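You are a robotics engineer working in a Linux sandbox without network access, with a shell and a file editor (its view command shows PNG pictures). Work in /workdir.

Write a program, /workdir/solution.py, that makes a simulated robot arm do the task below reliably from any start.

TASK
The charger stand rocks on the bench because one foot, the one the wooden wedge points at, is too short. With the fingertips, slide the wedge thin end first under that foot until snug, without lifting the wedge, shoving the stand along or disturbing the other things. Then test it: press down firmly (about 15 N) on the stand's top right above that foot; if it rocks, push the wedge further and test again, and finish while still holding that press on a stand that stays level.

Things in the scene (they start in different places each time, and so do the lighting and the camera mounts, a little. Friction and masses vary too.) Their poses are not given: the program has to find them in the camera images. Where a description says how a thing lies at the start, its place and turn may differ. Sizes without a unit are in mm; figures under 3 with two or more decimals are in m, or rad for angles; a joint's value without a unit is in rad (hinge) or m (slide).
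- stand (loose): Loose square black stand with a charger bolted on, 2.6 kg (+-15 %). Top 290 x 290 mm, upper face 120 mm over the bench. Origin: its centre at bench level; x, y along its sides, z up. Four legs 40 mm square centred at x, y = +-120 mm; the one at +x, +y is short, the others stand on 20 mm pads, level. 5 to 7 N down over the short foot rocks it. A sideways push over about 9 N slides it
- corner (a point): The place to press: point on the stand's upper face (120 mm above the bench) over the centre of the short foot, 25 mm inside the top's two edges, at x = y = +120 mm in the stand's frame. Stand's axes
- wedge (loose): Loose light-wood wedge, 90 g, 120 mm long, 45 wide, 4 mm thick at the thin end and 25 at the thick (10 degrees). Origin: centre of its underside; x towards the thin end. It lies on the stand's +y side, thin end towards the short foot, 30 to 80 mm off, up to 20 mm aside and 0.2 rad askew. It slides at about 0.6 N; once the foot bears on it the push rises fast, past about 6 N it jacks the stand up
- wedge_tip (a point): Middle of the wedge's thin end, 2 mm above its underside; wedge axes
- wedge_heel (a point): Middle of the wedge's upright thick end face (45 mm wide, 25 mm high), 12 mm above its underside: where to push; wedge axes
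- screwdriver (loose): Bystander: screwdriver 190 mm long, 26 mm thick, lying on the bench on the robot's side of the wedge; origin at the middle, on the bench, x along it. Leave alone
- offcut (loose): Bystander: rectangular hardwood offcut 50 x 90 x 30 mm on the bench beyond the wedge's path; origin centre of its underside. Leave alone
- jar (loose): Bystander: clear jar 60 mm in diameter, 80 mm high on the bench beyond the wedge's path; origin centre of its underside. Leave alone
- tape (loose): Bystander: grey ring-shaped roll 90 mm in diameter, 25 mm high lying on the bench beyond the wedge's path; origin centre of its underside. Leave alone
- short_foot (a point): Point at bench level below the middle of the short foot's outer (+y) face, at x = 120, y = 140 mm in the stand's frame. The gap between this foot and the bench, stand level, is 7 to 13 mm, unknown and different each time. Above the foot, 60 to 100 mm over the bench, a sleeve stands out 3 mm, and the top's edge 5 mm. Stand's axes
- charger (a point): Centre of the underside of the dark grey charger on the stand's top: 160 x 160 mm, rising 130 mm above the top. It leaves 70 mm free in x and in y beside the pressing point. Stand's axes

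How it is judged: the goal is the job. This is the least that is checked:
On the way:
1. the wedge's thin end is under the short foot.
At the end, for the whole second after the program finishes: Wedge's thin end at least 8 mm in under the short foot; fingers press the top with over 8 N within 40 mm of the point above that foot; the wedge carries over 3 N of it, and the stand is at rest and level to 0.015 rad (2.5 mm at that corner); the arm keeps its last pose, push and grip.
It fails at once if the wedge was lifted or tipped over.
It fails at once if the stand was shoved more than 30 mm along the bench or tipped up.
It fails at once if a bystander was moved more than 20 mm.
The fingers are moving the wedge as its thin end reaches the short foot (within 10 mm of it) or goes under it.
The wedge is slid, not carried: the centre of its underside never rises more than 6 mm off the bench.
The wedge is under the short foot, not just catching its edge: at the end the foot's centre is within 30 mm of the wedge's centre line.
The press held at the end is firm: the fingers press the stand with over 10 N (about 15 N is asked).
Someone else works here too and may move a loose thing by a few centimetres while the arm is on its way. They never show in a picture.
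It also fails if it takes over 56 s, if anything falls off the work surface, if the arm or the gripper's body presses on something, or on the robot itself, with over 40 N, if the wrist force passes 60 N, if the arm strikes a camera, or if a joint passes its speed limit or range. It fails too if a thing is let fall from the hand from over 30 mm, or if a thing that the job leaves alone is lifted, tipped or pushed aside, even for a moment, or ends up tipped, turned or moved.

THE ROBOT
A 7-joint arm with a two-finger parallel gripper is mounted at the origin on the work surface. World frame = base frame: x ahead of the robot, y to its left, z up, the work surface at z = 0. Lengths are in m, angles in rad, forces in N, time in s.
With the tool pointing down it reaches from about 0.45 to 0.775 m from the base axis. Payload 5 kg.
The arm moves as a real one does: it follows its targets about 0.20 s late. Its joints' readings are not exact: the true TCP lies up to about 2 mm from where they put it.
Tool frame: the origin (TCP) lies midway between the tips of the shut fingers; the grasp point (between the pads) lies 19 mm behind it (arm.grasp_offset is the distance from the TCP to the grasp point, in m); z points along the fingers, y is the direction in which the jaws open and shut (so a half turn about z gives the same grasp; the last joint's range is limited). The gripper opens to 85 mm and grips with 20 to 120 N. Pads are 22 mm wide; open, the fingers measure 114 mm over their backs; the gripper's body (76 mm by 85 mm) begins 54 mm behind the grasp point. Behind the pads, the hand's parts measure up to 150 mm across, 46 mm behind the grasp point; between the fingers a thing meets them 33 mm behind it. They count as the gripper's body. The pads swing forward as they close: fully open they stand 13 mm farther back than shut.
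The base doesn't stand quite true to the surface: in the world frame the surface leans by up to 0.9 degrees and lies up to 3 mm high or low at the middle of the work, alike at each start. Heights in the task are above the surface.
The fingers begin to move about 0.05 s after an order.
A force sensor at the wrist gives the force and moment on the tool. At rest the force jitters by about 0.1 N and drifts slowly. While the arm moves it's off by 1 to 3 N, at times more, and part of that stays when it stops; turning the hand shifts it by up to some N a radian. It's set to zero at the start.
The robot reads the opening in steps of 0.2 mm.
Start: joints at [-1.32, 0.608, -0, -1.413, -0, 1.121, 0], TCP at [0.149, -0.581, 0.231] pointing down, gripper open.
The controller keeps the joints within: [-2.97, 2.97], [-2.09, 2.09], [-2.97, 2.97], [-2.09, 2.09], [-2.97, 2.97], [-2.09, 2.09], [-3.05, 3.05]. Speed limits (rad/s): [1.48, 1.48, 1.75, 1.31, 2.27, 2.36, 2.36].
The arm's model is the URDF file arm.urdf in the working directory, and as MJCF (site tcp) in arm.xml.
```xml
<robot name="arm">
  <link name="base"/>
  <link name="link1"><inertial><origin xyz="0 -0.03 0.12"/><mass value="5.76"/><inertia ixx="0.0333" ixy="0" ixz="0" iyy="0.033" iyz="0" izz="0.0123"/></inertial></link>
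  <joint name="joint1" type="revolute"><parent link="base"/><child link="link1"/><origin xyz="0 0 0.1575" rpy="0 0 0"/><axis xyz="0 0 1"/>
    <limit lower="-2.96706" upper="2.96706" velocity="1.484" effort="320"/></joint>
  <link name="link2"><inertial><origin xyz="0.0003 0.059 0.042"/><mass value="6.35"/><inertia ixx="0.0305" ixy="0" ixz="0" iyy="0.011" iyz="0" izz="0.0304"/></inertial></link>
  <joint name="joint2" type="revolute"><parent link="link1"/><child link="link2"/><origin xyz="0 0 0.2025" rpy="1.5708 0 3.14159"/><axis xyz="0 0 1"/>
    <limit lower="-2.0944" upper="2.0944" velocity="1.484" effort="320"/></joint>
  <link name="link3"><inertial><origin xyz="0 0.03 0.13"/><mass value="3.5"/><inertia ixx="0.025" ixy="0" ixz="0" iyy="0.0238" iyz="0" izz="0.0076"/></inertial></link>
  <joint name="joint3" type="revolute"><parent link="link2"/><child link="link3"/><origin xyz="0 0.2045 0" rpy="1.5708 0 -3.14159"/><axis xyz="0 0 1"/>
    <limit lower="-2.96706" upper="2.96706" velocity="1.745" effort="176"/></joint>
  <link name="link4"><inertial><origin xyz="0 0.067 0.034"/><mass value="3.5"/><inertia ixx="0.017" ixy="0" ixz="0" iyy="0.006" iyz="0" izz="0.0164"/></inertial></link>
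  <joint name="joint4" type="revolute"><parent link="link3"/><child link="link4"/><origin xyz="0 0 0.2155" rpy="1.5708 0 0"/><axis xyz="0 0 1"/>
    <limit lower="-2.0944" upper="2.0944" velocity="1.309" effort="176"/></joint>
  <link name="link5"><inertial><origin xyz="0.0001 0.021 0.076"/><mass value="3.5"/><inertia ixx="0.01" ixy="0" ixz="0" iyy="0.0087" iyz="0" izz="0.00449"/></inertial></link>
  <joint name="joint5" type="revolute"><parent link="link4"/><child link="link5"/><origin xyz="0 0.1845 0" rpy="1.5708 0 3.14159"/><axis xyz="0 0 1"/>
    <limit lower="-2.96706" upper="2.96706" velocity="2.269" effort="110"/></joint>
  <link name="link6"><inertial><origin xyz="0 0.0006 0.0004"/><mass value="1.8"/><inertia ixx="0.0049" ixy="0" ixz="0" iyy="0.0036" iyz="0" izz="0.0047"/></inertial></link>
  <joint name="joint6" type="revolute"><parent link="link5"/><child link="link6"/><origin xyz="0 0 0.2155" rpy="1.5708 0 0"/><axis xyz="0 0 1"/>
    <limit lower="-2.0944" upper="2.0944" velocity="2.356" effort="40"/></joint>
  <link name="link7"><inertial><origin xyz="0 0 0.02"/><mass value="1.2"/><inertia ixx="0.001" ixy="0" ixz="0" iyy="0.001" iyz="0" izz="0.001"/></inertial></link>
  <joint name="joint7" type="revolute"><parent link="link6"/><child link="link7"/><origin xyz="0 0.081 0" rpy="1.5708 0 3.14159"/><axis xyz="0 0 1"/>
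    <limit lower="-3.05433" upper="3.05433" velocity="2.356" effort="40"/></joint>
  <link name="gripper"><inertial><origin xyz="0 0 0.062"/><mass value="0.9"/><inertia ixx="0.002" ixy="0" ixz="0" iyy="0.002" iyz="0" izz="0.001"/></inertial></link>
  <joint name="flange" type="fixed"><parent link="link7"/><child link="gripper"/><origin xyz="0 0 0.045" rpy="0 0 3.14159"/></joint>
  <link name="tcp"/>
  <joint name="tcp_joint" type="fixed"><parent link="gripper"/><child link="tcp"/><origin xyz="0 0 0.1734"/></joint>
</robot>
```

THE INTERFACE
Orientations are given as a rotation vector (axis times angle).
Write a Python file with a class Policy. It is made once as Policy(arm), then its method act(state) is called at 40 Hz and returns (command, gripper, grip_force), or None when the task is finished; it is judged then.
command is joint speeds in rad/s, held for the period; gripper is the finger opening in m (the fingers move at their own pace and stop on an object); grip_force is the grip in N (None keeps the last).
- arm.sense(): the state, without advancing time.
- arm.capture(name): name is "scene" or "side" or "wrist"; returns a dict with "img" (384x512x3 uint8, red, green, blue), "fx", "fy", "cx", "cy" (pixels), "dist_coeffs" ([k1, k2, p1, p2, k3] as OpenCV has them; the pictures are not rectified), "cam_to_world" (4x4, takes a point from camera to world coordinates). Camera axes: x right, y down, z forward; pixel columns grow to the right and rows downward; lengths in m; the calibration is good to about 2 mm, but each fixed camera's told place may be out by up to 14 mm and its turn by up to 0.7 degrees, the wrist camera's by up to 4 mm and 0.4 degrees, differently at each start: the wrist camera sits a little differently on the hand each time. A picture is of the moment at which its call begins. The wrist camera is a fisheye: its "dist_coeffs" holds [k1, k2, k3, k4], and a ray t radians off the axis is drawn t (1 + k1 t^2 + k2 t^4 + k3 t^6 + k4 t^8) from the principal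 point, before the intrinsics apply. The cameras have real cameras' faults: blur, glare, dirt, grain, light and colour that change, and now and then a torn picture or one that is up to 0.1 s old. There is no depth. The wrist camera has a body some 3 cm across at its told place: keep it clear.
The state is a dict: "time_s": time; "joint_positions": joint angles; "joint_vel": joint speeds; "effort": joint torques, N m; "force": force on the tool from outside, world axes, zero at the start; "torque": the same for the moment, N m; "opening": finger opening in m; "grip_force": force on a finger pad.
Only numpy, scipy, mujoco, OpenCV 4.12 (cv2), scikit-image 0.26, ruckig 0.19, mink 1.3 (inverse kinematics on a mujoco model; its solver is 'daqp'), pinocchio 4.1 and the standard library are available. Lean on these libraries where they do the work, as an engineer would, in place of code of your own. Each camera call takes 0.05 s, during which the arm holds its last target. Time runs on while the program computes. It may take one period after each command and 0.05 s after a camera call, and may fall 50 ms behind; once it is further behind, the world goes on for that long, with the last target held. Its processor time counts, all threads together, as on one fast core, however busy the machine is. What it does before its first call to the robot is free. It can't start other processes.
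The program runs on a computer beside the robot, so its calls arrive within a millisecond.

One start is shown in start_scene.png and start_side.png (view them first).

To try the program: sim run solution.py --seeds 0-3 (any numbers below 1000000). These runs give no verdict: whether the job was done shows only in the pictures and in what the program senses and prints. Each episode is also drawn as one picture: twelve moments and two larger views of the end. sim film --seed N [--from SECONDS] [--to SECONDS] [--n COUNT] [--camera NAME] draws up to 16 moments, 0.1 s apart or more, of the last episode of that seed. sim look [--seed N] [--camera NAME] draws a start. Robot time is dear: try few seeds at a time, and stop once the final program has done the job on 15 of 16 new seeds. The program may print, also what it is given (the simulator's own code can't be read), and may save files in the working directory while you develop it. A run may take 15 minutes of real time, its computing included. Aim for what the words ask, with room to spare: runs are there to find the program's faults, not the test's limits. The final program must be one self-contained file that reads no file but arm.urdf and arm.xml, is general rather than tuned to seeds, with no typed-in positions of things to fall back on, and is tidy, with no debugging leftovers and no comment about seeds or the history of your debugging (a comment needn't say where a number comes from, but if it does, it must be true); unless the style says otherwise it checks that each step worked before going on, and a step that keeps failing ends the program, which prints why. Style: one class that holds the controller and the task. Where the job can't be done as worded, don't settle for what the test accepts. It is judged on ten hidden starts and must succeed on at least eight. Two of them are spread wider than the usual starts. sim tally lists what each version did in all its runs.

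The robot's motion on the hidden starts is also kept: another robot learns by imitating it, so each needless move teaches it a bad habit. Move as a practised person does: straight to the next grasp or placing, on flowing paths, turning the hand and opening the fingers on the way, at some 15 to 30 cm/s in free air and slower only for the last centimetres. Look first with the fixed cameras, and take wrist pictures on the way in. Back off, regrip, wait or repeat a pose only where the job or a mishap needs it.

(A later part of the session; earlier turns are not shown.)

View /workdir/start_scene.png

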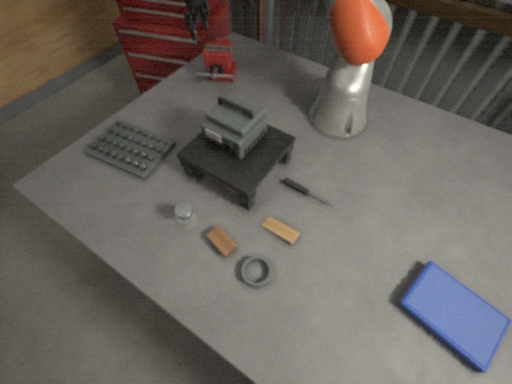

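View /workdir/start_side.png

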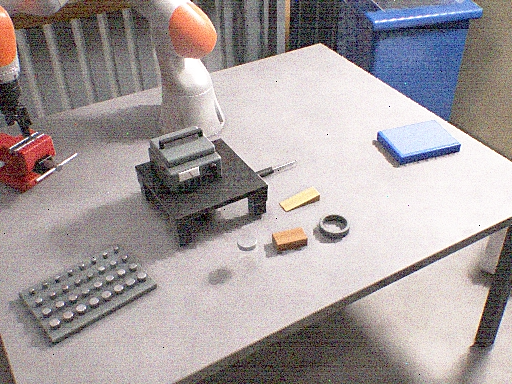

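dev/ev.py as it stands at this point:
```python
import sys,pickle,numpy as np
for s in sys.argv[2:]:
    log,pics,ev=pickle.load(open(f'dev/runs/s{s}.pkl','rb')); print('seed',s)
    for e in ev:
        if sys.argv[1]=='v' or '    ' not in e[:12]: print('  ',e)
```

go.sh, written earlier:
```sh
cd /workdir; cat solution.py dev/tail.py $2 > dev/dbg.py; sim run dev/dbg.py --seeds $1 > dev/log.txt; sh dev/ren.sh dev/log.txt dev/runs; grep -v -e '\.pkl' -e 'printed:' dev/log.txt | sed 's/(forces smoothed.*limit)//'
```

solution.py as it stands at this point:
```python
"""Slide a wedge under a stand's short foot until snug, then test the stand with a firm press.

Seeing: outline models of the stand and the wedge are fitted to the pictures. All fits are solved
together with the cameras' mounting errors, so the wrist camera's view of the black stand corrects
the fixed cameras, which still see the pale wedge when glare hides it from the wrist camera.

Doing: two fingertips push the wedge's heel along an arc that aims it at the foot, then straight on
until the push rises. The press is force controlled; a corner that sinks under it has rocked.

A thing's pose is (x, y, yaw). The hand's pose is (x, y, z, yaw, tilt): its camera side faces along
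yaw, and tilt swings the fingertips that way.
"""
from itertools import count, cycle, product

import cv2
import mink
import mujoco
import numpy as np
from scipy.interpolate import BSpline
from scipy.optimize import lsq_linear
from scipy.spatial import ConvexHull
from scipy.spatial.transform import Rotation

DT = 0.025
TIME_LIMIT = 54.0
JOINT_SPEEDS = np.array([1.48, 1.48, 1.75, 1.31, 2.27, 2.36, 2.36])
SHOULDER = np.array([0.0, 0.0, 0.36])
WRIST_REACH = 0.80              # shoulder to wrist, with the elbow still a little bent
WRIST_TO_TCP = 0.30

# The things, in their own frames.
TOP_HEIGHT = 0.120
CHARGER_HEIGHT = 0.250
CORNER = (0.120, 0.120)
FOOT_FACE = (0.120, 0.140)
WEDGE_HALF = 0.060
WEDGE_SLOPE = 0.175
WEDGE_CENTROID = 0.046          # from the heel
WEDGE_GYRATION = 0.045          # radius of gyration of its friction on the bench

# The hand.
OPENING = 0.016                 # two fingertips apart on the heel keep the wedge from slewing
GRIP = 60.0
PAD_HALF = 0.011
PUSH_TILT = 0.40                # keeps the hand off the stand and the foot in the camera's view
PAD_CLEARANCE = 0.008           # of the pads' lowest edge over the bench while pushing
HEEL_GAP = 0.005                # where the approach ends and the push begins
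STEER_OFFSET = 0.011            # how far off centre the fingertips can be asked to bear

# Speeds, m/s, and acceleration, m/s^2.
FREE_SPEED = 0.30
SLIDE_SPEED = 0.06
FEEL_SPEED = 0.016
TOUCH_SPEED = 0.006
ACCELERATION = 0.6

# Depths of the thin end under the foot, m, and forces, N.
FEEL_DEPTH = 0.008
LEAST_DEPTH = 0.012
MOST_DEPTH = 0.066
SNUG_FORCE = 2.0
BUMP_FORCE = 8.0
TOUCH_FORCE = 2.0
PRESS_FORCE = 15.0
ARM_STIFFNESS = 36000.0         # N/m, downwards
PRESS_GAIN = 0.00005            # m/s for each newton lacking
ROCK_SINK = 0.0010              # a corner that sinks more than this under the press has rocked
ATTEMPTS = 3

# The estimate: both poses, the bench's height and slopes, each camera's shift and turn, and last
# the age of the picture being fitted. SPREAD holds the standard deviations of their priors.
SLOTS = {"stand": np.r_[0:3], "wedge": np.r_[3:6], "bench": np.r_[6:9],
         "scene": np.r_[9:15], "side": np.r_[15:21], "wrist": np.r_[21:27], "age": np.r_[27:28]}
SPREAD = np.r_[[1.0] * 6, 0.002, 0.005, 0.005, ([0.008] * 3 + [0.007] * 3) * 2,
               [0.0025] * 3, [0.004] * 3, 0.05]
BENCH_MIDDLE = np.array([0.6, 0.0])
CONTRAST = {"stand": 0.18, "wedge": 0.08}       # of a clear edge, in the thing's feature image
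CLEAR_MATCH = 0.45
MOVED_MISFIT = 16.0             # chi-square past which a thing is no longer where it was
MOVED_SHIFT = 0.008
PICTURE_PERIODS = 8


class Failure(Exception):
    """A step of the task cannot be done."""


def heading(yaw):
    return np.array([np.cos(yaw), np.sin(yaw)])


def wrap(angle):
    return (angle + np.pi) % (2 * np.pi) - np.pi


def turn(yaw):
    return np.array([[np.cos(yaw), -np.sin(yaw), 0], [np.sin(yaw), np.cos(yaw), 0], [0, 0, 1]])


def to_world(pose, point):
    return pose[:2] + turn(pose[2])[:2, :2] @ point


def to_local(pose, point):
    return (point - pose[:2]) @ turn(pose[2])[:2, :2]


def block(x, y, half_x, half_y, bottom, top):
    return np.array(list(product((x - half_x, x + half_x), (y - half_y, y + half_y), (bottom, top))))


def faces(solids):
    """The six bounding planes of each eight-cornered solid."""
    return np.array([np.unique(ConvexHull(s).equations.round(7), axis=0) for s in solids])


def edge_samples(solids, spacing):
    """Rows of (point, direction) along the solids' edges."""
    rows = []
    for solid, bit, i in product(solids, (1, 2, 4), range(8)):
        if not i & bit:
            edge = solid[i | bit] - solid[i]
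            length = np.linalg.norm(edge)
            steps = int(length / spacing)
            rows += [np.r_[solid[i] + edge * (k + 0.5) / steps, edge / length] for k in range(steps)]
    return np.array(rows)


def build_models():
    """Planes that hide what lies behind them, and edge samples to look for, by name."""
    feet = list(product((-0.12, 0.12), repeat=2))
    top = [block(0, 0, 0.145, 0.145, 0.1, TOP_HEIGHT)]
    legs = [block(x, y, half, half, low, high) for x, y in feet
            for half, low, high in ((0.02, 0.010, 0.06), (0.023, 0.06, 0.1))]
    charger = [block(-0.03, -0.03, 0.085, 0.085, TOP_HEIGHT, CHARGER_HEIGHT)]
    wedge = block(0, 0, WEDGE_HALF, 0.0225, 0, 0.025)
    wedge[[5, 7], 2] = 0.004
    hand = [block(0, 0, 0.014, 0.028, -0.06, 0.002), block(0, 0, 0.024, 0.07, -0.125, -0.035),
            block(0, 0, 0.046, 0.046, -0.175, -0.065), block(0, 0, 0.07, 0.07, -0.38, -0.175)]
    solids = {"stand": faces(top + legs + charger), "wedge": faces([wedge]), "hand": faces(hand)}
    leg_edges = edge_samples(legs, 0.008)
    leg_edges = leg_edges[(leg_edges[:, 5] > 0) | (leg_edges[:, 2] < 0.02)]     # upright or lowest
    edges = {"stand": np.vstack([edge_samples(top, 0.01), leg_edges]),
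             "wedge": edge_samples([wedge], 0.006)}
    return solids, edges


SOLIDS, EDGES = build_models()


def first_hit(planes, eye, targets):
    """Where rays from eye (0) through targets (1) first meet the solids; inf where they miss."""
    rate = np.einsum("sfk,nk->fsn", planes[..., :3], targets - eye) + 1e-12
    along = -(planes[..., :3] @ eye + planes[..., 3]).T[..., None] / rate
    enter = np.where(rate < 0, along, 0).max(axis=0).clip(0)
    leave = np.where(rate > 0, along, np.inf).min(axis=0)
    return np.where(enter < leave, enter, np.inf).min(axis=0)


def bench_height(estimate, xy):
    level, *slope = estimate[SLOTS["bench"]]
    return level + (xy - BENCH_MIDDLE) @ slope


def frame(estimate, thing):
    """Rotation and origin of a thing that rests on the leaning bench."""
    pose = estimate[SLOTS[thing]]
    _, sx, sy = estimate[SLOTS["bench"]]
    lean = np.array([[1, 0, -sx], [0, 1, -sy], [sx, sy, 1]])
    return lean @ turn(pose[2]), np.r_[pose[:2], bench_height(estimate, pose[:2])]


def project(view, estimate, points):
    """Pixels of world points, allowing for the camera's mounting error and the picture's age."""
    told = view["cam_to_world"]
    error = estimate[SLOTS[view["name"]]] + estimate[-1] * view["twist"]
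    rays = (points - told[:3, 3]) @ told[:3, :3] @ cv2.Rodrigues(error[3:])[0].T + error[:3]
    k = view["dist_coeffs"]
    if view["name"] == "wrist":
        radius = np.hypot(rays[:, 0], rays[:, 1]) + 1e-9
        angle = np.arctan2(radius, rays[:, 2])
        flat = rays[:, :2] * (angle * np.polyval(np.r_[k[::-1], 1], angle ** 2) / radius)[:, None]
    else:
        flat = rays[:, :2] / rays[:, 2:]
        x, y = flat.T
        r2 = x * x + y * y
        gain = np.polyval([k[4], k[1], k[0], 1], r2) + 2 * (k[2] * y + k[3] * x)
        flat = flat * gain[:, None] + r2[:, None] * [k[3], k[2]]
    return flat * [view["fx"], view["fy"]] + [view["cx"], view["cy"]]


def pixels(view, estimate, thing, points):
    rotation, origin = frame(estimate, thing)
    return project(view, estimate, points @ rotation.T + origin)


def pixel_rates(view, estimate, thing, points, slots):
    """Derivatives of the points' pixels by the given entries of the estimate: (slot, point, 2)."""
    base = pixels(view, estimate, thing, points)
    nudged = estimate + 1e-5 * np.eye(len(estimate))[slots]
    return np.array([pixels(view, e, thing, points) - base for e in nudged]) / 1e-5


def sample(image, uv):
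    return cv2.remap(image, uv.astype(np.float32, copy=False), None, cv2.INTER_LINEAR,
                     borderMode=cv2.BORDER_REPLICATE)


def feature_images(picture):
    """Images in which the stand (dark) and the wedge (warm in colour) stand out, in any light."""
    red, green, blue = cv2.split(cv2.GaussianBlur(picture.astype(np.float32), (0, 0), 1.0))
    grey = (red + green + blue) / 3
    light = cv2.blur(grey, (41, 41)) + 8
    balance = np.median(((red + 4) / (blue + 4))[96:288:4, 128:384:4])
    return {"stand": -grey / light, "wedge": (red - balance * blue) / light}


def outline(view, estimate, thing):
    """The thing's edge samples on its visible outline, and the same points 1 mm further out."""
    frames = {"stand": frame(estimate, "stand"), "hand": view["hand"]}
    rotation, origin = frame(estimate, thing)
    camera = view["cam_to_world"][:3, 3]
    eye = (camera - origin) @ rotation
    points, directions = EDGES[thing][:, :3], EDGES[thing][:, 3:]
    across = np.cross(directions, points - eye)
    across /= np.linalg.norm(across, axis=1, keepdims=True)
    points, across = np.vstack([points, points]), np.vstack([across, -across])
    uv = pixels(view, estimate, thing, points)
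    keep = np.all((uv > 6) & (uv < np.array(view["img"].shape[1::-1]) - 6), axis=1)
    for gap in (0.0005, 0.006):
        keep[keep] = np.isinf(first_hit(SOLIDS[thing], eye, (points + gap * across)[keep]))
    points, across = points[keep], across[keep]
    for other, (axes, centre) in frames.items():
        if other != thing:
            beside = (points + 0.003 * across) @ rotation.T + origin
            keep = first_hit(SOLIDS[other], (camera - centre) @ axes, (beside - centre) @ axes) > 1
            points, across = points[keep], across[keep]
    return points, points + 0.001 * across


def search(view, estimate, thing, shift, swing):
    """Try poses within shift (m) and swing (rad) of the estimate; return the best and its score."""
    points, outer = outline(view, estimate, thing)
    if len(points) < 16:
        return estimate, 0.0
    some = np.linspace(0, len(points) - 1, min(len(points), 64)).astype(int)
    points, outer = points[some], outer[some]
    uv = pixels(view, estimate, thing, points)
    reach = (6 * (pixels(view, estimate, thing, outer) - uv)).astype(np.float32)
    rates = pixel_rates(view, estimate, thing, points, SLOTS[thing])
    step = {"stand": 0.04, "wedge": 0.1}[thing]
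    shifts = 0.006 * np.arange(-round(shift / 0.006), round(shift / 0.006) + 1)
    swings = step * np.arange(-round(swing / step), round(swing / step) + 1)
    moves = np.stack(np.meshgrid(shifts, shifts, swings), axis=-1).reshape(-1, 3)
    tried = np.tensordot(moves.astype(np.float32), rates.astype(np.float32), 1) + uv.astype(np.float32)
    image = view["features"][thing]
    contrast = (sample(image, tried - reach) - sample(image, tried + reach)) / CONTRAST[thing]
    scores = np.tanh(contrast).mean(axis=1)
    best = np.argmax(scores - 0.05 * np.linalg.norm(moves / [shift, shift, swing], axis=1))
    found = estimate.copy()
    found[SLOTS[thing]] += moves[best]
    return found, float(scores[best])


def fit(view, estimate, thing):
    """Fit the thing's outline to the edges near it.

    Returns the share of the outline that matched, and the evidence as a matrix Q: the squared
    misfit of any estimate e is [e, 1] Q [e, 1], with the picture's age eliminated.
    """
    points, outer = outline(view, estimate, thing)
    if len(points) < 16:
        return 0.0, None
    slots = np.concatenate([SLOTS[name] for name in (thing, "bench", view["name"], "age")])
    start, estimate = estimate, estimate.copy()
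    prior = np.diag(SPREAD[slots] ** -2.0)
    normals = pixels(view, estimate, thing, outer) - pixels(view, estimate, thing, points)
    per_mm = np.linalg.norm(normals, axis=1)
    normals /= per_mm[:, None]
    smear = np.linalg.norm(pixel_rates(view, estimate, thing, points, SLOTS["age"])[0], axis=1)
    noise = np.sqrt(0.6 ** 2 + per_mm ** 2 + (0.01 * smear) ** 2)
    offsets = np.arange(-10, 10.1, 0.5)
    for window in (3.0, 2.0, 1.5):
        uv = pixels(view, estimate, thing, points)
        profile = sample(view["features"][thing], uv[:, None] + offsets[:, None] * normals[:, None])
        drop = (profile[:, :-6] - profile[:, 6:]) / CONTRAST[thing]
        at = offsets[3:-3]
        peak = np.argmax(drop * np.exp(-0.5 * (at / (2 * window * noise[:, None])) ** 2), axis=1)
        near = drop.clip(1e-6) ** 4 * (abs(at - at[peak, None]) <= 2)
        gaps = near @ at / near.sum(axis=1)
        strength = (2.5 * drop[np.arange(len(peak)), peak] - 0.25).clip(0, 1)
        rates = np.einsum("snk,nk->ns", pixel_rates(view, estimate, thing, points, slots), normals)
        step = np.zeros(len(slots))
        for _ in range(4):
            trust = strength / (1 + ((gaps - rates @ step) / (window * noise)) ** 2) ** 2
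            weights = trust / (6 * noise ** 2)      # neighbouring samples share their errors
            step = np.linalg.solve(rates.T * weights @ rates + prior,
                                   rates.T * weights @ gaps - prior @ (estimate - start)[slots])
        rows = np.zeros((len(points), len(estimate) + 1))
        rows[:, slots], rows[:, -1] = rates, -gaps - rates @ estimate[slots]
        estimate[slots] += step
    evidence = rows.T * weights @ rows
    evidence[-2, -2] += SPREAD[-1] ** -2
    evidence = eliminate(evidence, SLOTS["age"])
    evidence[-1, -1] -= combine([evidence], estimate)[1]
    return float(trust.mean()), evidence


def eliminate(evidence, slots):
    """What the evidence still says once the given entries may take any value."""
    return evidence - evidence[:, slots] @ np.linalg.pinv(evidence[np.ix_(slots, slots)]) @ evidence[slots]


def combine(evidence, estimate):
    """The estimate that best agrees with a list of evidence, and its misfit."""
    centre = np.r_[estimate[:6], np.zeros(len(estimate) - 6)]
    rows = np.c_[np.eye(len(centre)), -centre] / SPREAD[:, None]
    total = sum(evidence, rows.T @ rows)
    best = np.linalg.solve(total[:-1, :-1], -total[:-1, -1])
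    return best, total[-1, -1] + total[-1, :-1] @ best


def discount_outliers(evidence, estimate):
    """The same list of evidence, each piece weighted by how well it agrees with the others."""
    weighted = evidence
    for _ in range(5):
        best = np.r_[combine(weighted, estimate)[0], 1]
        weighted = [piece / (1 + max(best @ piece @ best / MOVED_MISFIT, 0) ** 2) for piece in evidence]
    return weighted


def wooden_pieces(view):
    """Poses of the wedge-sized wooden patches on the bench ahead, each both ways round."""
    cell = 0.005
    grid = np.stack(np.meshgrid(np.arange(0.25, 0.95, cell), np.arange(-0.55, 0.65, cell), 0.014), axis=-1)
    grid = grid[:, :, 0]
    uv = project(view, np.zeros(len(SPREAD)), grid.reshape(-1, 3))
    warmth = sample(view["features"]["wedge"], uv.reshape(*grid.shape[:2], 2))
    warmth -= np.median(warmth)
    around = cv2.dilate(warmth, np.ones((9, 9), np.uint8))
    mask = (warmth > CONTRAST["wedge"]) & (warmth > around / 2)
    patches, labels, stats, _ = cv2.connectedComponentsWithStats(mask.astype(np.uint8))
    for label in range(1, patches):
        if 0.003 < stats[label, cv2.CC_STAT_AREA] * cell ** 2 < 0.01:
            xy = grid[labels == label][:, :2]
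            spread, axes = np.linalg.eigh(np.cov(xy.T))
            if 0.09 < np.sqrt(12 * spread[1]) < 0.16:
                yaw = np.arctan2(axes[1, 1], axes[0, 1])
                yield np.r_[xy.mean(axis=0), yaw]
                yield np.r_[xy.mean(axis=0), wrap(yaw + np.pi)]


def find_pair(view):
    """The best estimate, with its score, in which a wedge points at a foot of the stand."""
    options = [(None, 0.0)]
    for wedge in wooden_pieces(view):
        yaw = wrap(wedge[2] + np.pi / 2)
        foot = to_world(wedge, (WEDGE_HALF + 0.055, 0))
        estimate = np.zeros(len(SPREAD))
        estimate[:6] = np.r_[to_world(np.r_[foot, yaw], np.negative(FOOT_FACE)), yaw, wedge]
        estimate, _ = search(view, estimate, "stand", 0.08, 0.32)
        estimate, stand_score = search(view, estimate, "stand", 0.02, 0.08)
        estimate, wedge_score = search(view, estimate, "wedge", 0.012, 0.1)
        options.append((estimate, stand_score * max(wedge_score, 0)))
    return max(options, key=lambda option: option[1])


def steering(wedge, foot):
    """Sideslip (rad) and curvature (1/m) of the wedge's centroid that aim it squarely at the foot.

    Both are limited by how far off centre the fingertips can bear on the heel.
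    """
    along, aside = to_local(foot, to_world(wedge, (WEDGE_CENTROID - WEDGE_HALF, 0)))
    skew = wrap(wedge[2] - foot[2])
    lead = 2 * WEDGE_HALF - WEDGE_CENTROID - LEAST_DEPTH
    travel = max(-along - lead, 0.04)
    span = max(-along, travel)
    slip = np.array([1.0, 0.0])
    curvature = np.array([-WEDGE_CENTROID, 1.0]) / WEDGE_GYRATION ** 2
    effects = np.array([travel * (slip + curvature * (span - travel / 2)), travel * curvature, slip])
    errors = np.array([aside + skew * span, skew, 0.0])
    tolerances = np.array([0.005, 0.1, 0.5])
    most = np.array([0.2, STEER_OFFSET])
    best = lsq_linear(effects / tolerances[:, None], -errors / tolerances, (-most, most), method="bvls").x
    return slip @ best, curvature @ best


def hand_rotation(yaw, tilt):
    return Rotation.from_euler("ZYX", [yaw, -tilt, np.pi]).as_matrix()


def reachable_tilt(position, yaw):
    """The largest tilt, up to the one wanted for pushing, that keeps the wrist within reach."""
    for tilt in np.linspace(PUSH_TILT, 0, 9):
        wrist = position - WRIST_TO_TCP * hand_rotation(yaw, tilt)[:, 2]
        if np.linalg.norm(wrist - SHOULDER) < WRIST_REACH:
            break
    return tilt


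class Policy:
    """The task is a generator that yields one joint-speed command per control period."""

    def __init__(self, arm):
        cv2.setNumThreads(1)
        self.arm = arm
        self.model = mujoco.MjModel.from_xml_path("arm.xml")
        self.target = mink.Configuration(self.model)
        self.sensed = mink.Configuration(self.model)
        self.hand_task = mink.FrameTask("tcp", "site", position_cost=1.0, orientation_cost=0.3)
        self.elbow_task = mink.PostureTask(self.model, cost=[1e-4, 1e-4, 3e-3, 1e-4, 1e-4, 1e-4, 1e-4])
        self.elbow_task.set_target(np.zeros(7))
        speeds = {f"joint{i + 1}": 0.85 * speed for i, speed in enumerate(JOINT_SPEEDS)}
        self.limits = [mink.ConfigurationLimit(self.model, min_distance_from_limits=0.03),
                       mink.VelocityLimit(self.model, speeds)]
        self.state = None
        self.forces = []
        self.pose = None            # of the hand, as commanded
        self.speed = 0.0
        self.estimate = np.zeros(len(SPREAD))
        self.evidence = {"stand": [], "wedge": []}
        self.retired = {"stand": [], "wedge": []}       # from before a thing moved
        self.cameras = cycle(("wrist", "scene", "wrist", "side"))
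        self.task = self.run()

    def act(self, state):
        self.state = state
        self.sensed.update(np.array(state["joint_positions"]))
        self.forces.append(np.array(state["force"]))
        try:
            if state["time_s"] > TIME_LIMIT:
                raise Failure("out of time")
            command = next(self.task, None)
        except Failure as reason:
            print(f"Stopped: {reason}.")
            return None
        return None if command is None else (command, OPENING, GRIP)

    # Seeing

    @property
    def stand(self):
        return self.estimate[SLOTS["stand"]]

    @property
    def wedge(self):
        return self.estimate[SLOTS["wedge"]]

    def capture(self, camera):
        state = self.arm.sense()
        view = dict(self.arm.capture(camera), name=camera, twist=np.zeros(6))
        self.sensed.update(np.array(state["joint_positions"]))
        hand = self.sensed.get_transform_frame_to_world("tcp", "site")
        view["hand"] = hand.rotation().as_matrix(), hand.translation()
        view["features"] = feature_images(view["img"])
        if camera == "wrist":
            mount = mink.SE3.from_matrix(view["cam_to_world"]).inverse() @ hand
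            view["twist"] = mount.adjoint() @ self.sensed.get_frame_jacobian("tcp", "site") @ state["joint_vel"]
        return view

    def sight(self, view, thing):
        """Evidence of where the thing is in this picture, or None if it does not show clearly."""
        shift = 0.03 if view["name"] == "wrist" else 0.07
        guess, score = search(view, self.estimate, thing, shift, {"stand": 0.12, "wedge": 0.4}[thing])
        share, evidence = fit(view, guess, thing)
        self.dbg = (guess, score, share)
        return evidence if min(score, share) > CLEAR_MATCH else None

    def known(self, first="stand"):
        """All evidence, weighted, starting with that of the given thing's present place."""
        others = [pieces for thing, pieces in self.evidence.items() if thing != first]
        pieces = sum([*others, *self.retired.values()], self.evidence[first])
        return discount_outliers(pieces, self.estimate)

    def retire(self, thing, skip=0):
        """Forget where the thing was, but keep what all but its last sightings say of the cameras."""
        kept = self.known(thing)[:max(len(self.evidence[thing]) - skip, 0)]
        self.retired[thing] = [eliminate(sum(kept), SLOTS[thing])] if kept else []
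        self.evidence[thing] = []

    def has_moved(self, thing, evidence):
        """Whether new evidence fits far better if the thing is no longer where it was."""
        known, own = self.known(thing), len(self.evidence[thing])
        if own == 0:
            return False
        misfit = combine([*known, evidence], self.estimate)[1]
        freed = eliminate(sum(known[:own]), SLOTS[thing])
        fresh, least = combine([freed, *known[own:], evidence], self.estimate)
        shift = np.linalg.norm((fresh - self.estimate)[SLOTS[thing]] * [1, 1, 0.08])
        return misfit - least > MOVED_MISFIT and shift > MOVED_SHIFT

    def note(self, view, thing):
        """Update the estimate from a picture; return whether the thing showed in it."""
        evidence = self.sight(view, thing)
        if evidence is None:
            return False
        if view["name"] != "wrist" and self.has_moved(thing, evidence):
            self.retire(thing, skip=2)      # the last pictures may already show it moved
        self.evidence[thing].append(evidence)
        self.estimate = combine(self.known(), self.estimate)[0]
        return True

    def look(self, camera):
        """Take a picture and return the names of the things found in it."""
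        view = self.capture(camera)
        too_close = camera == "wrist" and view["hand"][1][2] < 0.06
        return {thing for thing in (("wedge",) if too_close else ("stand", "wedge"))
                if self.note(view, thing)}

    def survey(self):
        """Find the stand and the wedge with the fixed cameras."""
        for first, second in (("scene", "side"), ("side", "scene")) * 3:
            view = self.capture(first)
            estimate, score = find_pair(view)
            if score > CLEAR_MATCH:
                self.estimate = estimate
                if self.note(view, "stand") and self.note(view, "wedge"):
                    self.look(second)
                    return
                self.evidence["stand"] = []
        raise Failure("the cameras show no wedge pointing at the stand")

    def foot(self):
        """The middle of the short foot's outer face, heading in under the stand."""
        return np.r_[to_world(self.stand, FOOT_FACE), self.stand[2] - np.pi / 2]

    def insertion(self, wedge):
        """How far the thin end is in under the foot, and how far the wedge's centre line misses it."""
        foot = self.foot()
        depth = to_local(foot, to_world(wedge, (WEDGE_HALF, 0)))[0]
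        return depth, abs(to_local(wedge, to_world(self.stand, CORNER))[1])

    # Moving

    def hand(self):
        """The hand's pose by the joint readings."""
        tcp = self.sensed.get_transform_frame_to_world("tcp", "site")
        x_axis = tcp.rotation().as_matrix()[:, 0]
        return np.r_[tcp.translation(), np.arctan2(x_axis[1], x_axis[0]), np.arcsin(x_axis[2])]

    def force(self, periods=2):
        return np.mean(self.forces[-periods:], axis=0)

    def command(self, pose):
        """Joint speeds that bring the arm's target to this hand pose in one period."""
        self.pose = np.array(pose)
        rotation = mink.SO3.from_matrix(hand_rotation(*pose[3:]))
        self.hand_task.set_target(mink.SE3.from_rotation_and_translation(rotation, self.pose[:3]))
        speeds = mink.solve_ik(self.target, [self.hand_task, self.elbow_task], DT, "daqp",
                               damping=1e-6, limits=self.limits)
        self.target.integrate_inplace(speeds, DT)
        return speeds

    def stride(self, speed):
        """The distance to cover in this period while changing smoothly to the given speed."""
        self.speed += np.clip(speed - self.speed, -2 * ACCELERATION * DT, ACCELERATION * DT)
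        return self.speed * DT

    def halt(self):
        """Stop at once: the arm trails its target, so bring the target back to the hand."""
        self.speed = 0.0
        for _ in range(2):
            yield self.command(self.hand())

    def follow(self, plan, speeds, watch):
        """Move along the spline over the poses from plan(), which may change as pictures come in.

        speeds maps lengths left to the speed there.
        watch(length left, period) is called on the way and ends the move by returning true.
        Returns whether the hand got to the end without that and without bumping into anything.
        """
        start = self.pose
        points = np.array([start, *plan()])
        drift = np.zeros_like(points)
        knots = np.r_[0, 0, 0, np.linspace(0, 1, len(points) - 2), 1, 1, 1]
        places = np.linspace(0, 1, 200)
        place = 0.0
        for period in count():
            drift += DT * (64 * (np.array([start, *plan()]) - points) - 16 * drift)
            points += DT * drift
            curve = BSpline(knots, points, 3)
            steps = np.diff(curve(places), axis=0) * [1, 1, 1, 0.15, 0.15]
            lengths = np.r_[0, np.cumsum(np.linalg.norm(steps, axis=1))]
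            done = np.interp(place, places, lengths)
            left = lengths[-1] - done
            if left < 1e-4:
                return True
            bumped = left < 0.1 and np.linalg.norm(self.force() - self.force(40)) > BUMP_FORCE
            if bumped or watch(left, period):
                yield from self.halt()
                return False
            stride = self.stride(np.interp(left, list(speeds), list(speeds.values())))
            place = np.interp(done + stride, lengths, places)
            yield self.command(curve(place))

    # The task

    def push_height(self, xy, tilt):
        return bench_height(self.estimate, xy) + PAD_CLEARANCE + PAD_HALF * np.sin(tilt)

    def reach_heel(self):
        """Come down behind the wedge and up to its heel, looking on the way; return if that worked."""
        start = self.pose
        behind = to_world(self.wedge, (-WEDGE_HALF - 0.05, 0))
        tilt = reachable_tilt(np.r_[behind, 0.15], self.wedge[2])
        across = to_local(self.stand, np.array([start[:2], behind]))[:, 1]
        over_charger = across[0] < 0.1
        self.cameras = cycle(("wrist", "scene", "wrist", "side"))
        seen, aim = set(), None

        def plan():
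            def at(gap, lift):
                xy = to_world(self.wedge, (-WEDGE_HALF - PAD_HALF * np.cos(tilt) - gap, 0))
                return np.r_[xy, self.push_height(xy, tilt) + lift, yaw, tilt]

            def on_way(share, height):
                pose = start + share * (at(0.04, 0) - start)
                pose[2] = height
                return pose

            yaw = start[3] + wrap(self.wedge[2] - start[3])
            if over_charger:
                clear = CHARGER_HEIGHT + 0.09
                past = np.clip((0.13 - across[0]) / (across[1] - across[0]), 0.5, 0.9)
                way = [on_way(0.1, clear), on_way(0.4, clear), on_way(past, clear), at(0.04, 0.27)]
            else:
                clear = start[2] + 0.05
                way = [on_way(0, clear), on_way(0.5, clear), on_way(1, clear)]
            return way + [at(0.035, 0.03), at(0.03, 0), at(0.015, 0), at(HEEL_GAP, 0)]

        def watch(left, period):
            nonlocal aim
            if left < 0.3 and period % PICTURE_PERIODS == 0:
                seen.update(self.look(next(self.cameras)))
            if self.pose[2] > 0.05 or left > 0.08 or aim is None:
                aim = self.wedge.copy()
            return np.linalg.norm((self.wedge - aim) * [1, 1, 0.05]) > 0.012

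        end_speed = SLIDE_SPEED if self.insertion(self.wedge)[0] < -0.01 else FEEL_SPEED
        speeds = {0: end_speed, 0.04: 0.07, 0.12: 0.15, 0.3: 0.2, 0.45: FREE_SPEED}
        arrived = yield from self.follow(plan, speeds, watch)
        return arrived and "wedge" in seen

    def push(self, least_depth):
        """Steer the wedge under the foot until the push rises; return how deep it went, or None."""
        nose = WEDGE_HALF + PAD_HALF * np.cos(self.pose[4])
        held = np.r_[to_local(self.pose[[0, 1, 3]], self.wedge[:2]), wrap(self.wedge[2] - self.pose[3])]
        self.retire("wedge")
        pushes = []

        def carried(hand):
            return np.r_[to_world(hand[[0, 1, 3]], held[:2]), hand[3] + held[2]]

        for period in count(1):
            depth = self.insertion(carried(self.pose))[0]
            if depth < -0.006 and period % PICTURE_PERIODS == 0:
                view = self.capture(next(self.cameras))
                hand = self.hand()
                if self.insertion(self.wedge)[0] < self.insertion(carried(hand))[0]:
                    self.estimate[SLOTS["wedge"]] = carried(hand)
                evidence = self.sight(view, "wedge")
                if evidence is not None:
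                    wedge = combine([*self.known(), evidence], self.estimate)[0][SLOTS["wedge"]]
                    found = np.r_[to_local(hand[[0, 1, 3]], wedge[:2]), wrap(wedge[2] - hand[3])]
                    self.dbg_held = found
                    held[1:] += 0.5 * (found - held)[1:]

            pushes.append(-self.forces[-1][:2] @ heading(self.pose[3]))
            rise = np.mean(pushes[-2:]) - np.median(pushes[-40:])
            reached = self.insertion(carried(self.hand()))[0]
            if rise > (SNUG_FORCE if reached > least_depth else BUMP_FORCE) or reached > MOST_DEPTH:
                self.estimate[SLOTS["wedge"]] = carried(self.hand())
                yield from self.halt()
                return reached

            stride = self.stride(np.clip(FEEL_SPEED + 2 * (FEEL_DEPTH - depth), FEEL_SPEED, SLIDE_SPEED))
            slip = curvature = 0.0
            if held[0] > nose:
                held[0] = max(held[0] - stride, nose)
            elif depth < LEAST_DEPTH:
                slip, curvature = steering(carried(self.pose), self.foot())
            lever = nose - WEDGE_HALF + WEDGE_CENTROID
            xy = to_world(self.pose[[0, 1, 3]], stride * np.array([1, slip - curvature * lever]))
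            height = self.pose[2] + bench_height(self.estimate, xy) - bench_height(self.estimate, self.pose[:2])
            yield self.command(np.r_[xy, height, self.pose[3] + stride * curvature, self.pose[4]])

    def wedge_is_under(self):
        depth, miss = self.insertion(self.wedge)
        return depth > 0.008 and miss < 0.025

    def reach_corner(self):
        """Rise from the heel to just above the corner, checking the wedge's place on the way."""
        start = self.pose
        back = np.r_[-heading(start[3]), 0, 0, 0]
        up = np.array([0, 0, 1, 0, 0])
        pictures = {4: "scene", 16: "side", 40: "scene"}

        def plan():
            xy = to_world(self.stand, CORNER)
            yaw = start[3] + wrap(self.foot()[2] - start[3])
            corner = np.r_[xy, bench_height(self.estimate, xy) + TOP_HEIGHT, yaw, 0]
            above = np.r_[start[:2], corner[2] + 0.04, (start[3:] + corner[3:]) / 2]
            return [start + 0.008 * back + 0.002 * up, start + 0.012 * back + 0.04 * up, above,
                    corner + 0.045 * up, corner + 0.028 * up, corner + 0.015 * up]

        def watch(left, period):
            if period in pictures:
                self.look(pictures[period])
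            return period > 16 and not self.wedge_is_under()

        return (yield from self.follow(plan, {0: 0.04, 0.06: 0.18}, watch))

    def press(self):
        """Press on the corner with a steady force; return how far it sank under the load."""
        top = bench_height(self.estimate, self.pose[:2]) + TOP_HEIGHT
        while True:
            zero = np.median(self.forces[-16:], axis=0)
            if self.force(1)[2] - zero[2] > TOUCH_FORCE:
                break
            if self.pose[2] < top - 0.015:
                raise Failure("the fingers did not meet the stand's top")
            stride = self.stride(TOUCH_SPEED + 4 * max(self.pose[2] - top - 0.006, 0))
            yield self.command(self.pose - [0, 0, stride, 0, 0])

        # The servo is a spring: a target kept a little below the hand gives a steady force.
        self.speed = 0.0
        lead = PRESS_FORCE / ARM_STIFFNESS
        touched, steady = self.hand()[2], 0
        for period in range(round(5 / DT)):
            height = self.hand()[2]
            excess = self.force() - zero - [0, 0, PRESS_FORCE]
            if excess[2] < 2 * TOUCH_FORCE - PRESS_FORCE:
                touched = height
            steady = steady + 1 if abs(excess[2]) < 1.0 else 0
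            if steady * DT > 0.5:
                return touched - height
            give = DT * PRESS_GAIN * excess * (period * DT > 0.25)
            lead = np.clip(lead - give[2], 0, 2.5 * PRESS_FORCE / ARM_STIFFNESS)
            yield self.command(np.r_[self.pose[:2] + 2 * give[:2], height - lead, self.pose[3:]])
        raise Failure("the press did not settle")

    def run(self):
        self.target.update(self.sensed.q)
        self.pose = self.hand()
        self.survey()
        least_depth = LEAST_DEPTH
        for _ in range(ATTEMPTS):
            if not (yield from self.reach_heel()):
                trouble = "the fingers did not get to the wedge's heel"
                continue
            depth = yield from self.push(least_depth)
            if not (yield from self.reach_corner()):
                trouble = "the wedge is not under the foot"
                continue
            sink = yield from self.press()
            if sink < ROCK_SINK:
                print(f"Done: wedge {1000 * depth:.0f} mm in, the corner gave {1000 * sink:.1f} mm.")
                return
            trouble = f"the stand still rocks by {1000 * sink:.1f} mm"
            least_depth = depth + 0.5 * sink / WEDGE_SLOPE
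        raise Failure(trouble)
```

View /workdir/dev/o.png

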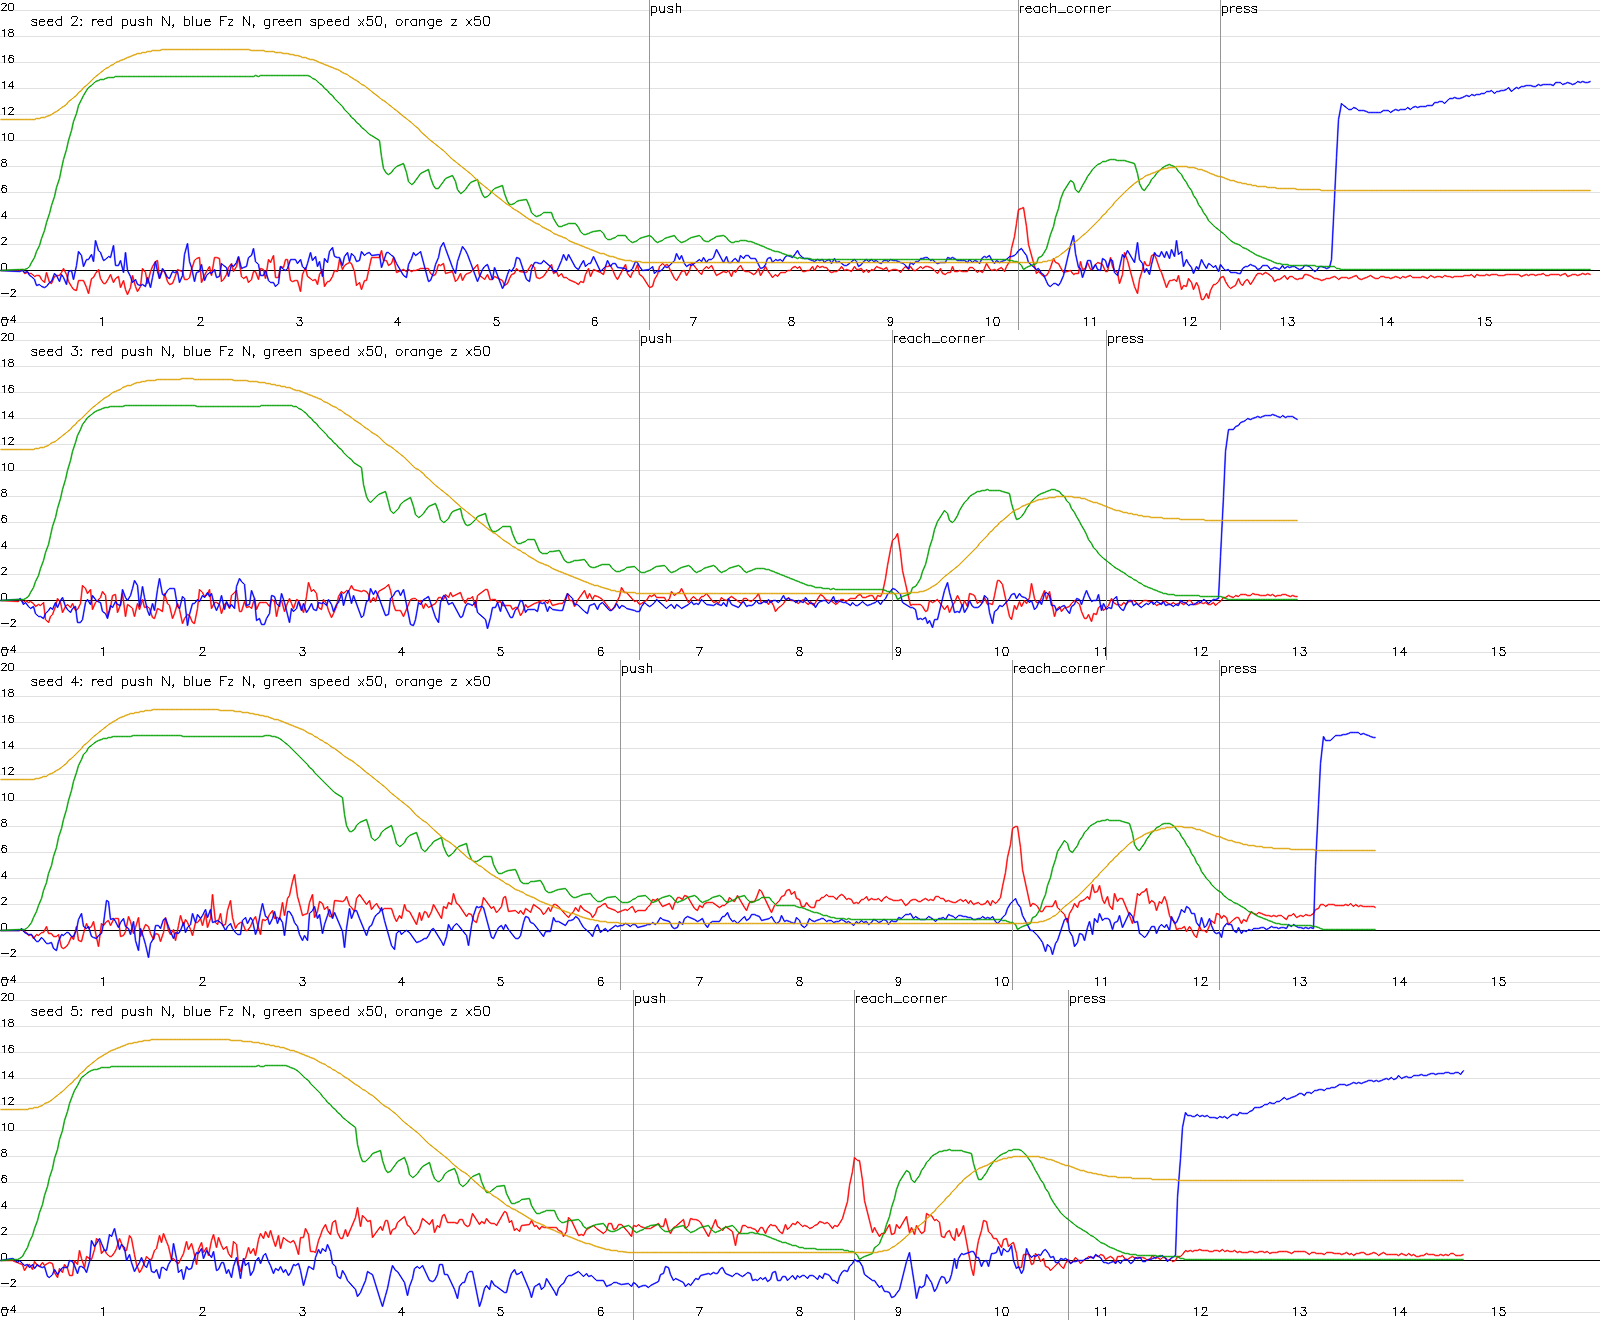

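```bash
cd /workdir && cat > dev/ed.py <<'E'
s=open('/workdir/solution.py').read()
def rep(a,b):
    global s
    assert s.count(a)==1,a
    s=s.replace(a,b)
def between(a,b,new):
    global s
    i=s.index(a); j=s.index(b,i) if b else len(s)
    s=s[:i]+new+s[j:]
def save(): open('/workdir/solution.py','w').write(s)
E
cd dev; python - <<'E'
from ed import *
rep("ARM_STIFFNESS = 36000.0","ARM_STIFFNESS = 32000.0")
rep("PRESS_GAIN = 0.00005","PRESS_GAIN = 0.00009")
rep("abs(excess[2]) < 1.0","abs(excess[2]) < 0.8")
rep("self.pose[:2] + 2 * give[:2]","self.pose[:2] + give[:2]")
rep('''def combine(evidence, estimate):''','''def pose_evidence(thing, pose, spread):
    """Evidence that a thing has this pose, give or take spread."""
    rows = np.c_[np.eye(len(SPREAD))[SLOTS[thing]], -pose] / np.array(spread)[:, None]
    return rows.T @ rows


def combine(evidence, estimate):''')
rep('''                self.estimate[SLOTS["wedge"]] = carried(self.hand())
''','''                self.estimate[SLOTS["wedge"]] = carried(self.hand())
                self.evidence["wedge"] = [pose_evidence("wedge", self.wedge, (0.004, 0.004, 0.04))]
''')
save()
E
cd ..; sh dev/go.sh 6-13; python dev/ev.py s 6 7 8 9 10 11 12 13
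```

```text
seed 6: ran (17.84 s, 0.07 s of it while the program computed)
  peaks : {'wrist_N': 19.91, 'joint_speed': 0.65}
    Done: wedge 54 mm in, the corner gave 0.1 mm.
seed 7: ran (14.67 s)
  peaks : {'wrist_N': 15.3, 'joint_speed': 0.59}
    Done: wedge 29 mm in, the corner gave 0.2 mm.
seed 8: ran (17.48 s, 0.06 s of it while the program computed)
  peaks : {'wrist_N': 17.57, 'joint_speed': 0.64}
    Done: wedge 46 mm in, the corner gave 0.2 mm.
seed 9: ran (16.2 s, 0.05 s of it while the program computed)
  peaks : {'wrist_N': 15.98, 'joint_speed': 0.59}
    Done: wedge 43 mm in, the corner gave 0.2 mm.
seed 10: ran (16.83 s, 0.06 s of it while the program computed)
  peaks : {'wrist_N': 17.29, 'joint_speed': 0.61}
    Done: wedge 37 mm in, the corner gave 0.2 mm.
seed 11: ran (14.83 s, 0.08 s of it while the program computed)
  peaks : {'wrist_N': 14.53, 'joint_speed': 0.51}
    Done: wedge 23 mm in, the corner gave 0.2 mm.
seed 12: ran (15.57 s)
  peaks : {'wrist_N': 14.94, 'joint_speed': 0.58}
    Done: wedge 30 mm in, the corner gave 0.2 mm.
seed 13: ran (15.27 s, 0.07 s of it while the program computed)
  peaks : {'wrist_N': 15.38, 'joint_speed': 0.61}
    Done: wedge 20 mm in, the corner gave 0.2 mm.
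seed 6 drawn, picture: /workdir/pics/film_31_6.png
seed 7 drawn, picture: /workdir/pics/film_31_7.png
seed 8 drawn, picture: /workdir/pics/film_31_8.png
seed 9 drawn, picture: /workdir/pics/film_31_9.png
seed 10 drawn, picture: /workdir/pics/film_31_10.png
seed 11 drawn, picture: /workdir/pics/film_31_11.png
seed 12 drawn, picture: /workdir/pics/film_31_12.png
seed 13 drawn, picture: /workdir/pics/film_31_13.png
8 run
seed 6
   6.27 reach_heel -> True depth,miss [-65.   16.8] skew 0.068 hand [ 0.5237  0.1513  0.0109 -1.4937  0.4001] bench [-0.0005  0.0054 -0.0087]
   11.19 push -> 0.053609019839890346 depth,miss [53.6  3.3] skew 0.005 hand [ 0.5254  0.0189  0.0114 -1.5463  0.3994] bench [-0.0005  0.0054 -0.0087]
   13.19 reach_corner -> True depth,miss [53.4  4.9] skew 0.060 hand [ 0.524  -0.0752  0.1439 -1.5625  0.004 ] bench [-0.0005  0.0057 -0.0093]
   16.54 press -> 0.00014333025815424505 depth,miss [53.4  4.9] skew 0.060 hand [ 0.5239 -0.0768  0.1224 -1.5624  0.0001] bench [-0.0005  0.0057 -0.0093]
seed 7
   6.58 reach_heel -> True depth,miss [-33.   29.1] skew 0.124 hand [ 0.6238  0.2336  0.0117 -1.4918  0.4001] bench [-0.0009  0.0024 -0.0013]
   9.25 push -> 0.02858757602095858 depth,miss [28.6 11.5] skew 0.010 hand [ 0.6258  0.1588  0.0112 -1.6092  0.3993] bench [-0.0009  0.0024 -0.0013]
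   11.35 reach_corner -> True depth,miss [28.2 11. ] skew 0.029 hand [ 0.6108  0.0405  0.1438 -1.6159  0.0039] bench [-0.0009  0.0025 -0.0016]
   13.38 press -> 0.00017844977507550097 depth,miss [28.2 11. ] skew 0.029 hand [ 0.6105  0.0383  0.1213 -1.6157 -0.0001] bench [-0.0009  0.0025 -0.0016]
seed 8
   6.63 reach_heel -> True depth,miss [-55.6  24.9] skew -0.156 hand [ 0.5462  0.2745  0.0108 -1.6032  0.4001] bench [-0.0009  0.0004 -0.0049]
   10.88 push -> 0.046430949751365934 depth,miss [46.4  4.6] skew -0.039 hand [ 0.5499  0.161   0.0108 -1.4673  0.3994] bench [-0.0009  0.0004 -0.0049]
   10.98 MOVED wedge
   11.33 MOVED wedge
   12.91 reach_corner -> True depth,miss [46.5  1.3] skew 0.060 hand [ 0.5646  0.0622  0.1424 -1.4414  0.0038] bench [-0.0012  0.0033 -0.0041]
   16.18 press -> 0.00017601462285257718 depth,miss [46.5  1.3] skew 0.060 hand [ 0.5648  0.0605  0.121  -1.4408  0.    ] bench [-0.0012  0.0033 -0.0041]
seed 9
   6.40 reach_heel -> True depth,miss [-76.1  12.5] skew -0.185 hand [ 0.5985  0.1791  0.0119 -1.6227  0.4001] bench [-0.0003  0.0007 -0.0031]
   10.88 push -> 0.04250073205001797 depth,miss [42.5  0. ] skew -0.032 hand [ 0.5877  0.0462  0.0118 -1.4734  0.3995] bench [-0.0003  0.0007 -0.0031]
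   12.93 reach_corner -> True depth,miss [42.7  2.7] skew -0.007 hand [ 0.5977 -0.0584  0.1439 -1.4385  0.0037] bench [-0.0002  0.0007 -0.0032]
   14.90 press -> 0.0002042092464577816 depth,miss [42.7  2.7] skew -0.007 hand [ 0.5979 -0.0601  0.1223 -1.4378  0.0001] bench [-0.0002  0.0007 -0.0032]
seed 10
   6.43 reach_heel -> True depth,miss [-65.9  18.3] skew -0.029 hand [ 0.5716  0.181   0.01   -1.6659  0.4001] bench [-0.0019  0.0038 -0.007 ]
   10.36 push -> 0.037426857812176376 depth,miss [37.4  3.7] skew -0.002 hand [ 0.5722  0.0642  0.01   -1.6357  0.3994] bench [-0.0019  0.0038 -0.007 ]
   10.46 MOVED wedge
   10.81 MOVED wedge
   12.41 reach_corner -> True depth,miss [35.   0.1] skew 0.061 hand [ 0.5683 -0.0438  0.1431 -1.6329  0.0042] bench [-0.0017  0.0054 -0.0051]
   15.53 press -> 0.00017371042454744634 depth,miss [35.   0.1] skew 0.061 hand [ 0.5682 -0.0459  0.1221 -1.6325 -0.    ] bench [-0.0017  0.0054 -0.0051]
seed 11
   6.23 reach_heel -> True depth,miss [-36.7  38.9] skew 0.190 hand [ 0.6613  0.0613  0.012  -1.4876  0.4   ] bench [-0.001   0.0019 -0.0029]
   8.66 push -> 0.023072972126443155 depth,miss [23.1 15.4] skew 0.013 hand [ 0.667  -0.0099  0.0116 -1.671   0.3995] bench [-0.001   0.0019 -0.0029]
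   10.78 reach_corner -> True depth,miss [22.3 15.8] skew 0.016 hand [ 0.6386 -0.1317  0.1444 -1.6773  0.0039] bench [-0.001   0.0025 -0.0032]
   13.53 press -> 0.00018649902373879534 depth,miss [22.3 15.8] skew 0.016 hand [ 0.638  -0.1338  0.1232 -1.6771  0.0001] bench [-0.001   0.0025 -0.0032]
seed 12
   6.45 reach_heel -> True depth,miss [-66.3  13.1] skew 0.160 hand [ 0.6111  0.1995  0.0126 -1.4709  0.4   ] bench [ 0.0001  0.0039 -0.0018]
   9.90 push -> 0.02951808793466054 depth,miss [29.5  1.3] skew 0.030 hand [ 0.626   0.0896  0.0123 -1.5944  0.3994] bench [ 0.0001  0.0039 -0.0018]
   12.00 reach_corner -> True depth,miss [30.1  3.2] skew 0.055 hand [ 0.6205 -0.028   0.1447 -1.632   0.0038] bench [ 0.0001  0.0044 -0.002 ]
   14.28 press -> 0.00022622084441895063 depth,miss [30.1  3.2] skew 0.055 hand [ 0.6204 -0.03    0.122  -1.6321 -0.    ] bench [ 0.0001  0.0044 -0.002 ]
seed 13
   6.85 reach_heel -> True depth,miss [-64.   41.9] skew 0.178 hand [ 0.6148  0.3054  0.0109 -1.4296  0.4001] bench [-0.0004  0.004  -0.0044]
   9.65 push -> 0.020213596802224176 depth,miss [20.2  9. ] skew -0.008 hand [ 0.6198  0.2106  0.0109 -1.6198  0.3994] bench [-0.0004  0.004  -0.0044]
   11.80 reach_corner -> True depth,miss [20.5  9.5] skew 0.008 hand [ 0.6047  0.0836  0.1435 -1.6096  0.0035] bench [-0.0003  0.0032 -0.0059]
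   13.97 press -> 0.00020381912597172702 depth,miss [20.5  9.5] skew 0.008 hand [ 0.6044  0.0815  0.1208 -1.6093 -0.0001] bench [-0.0003  0.0032 -0.0059]
```

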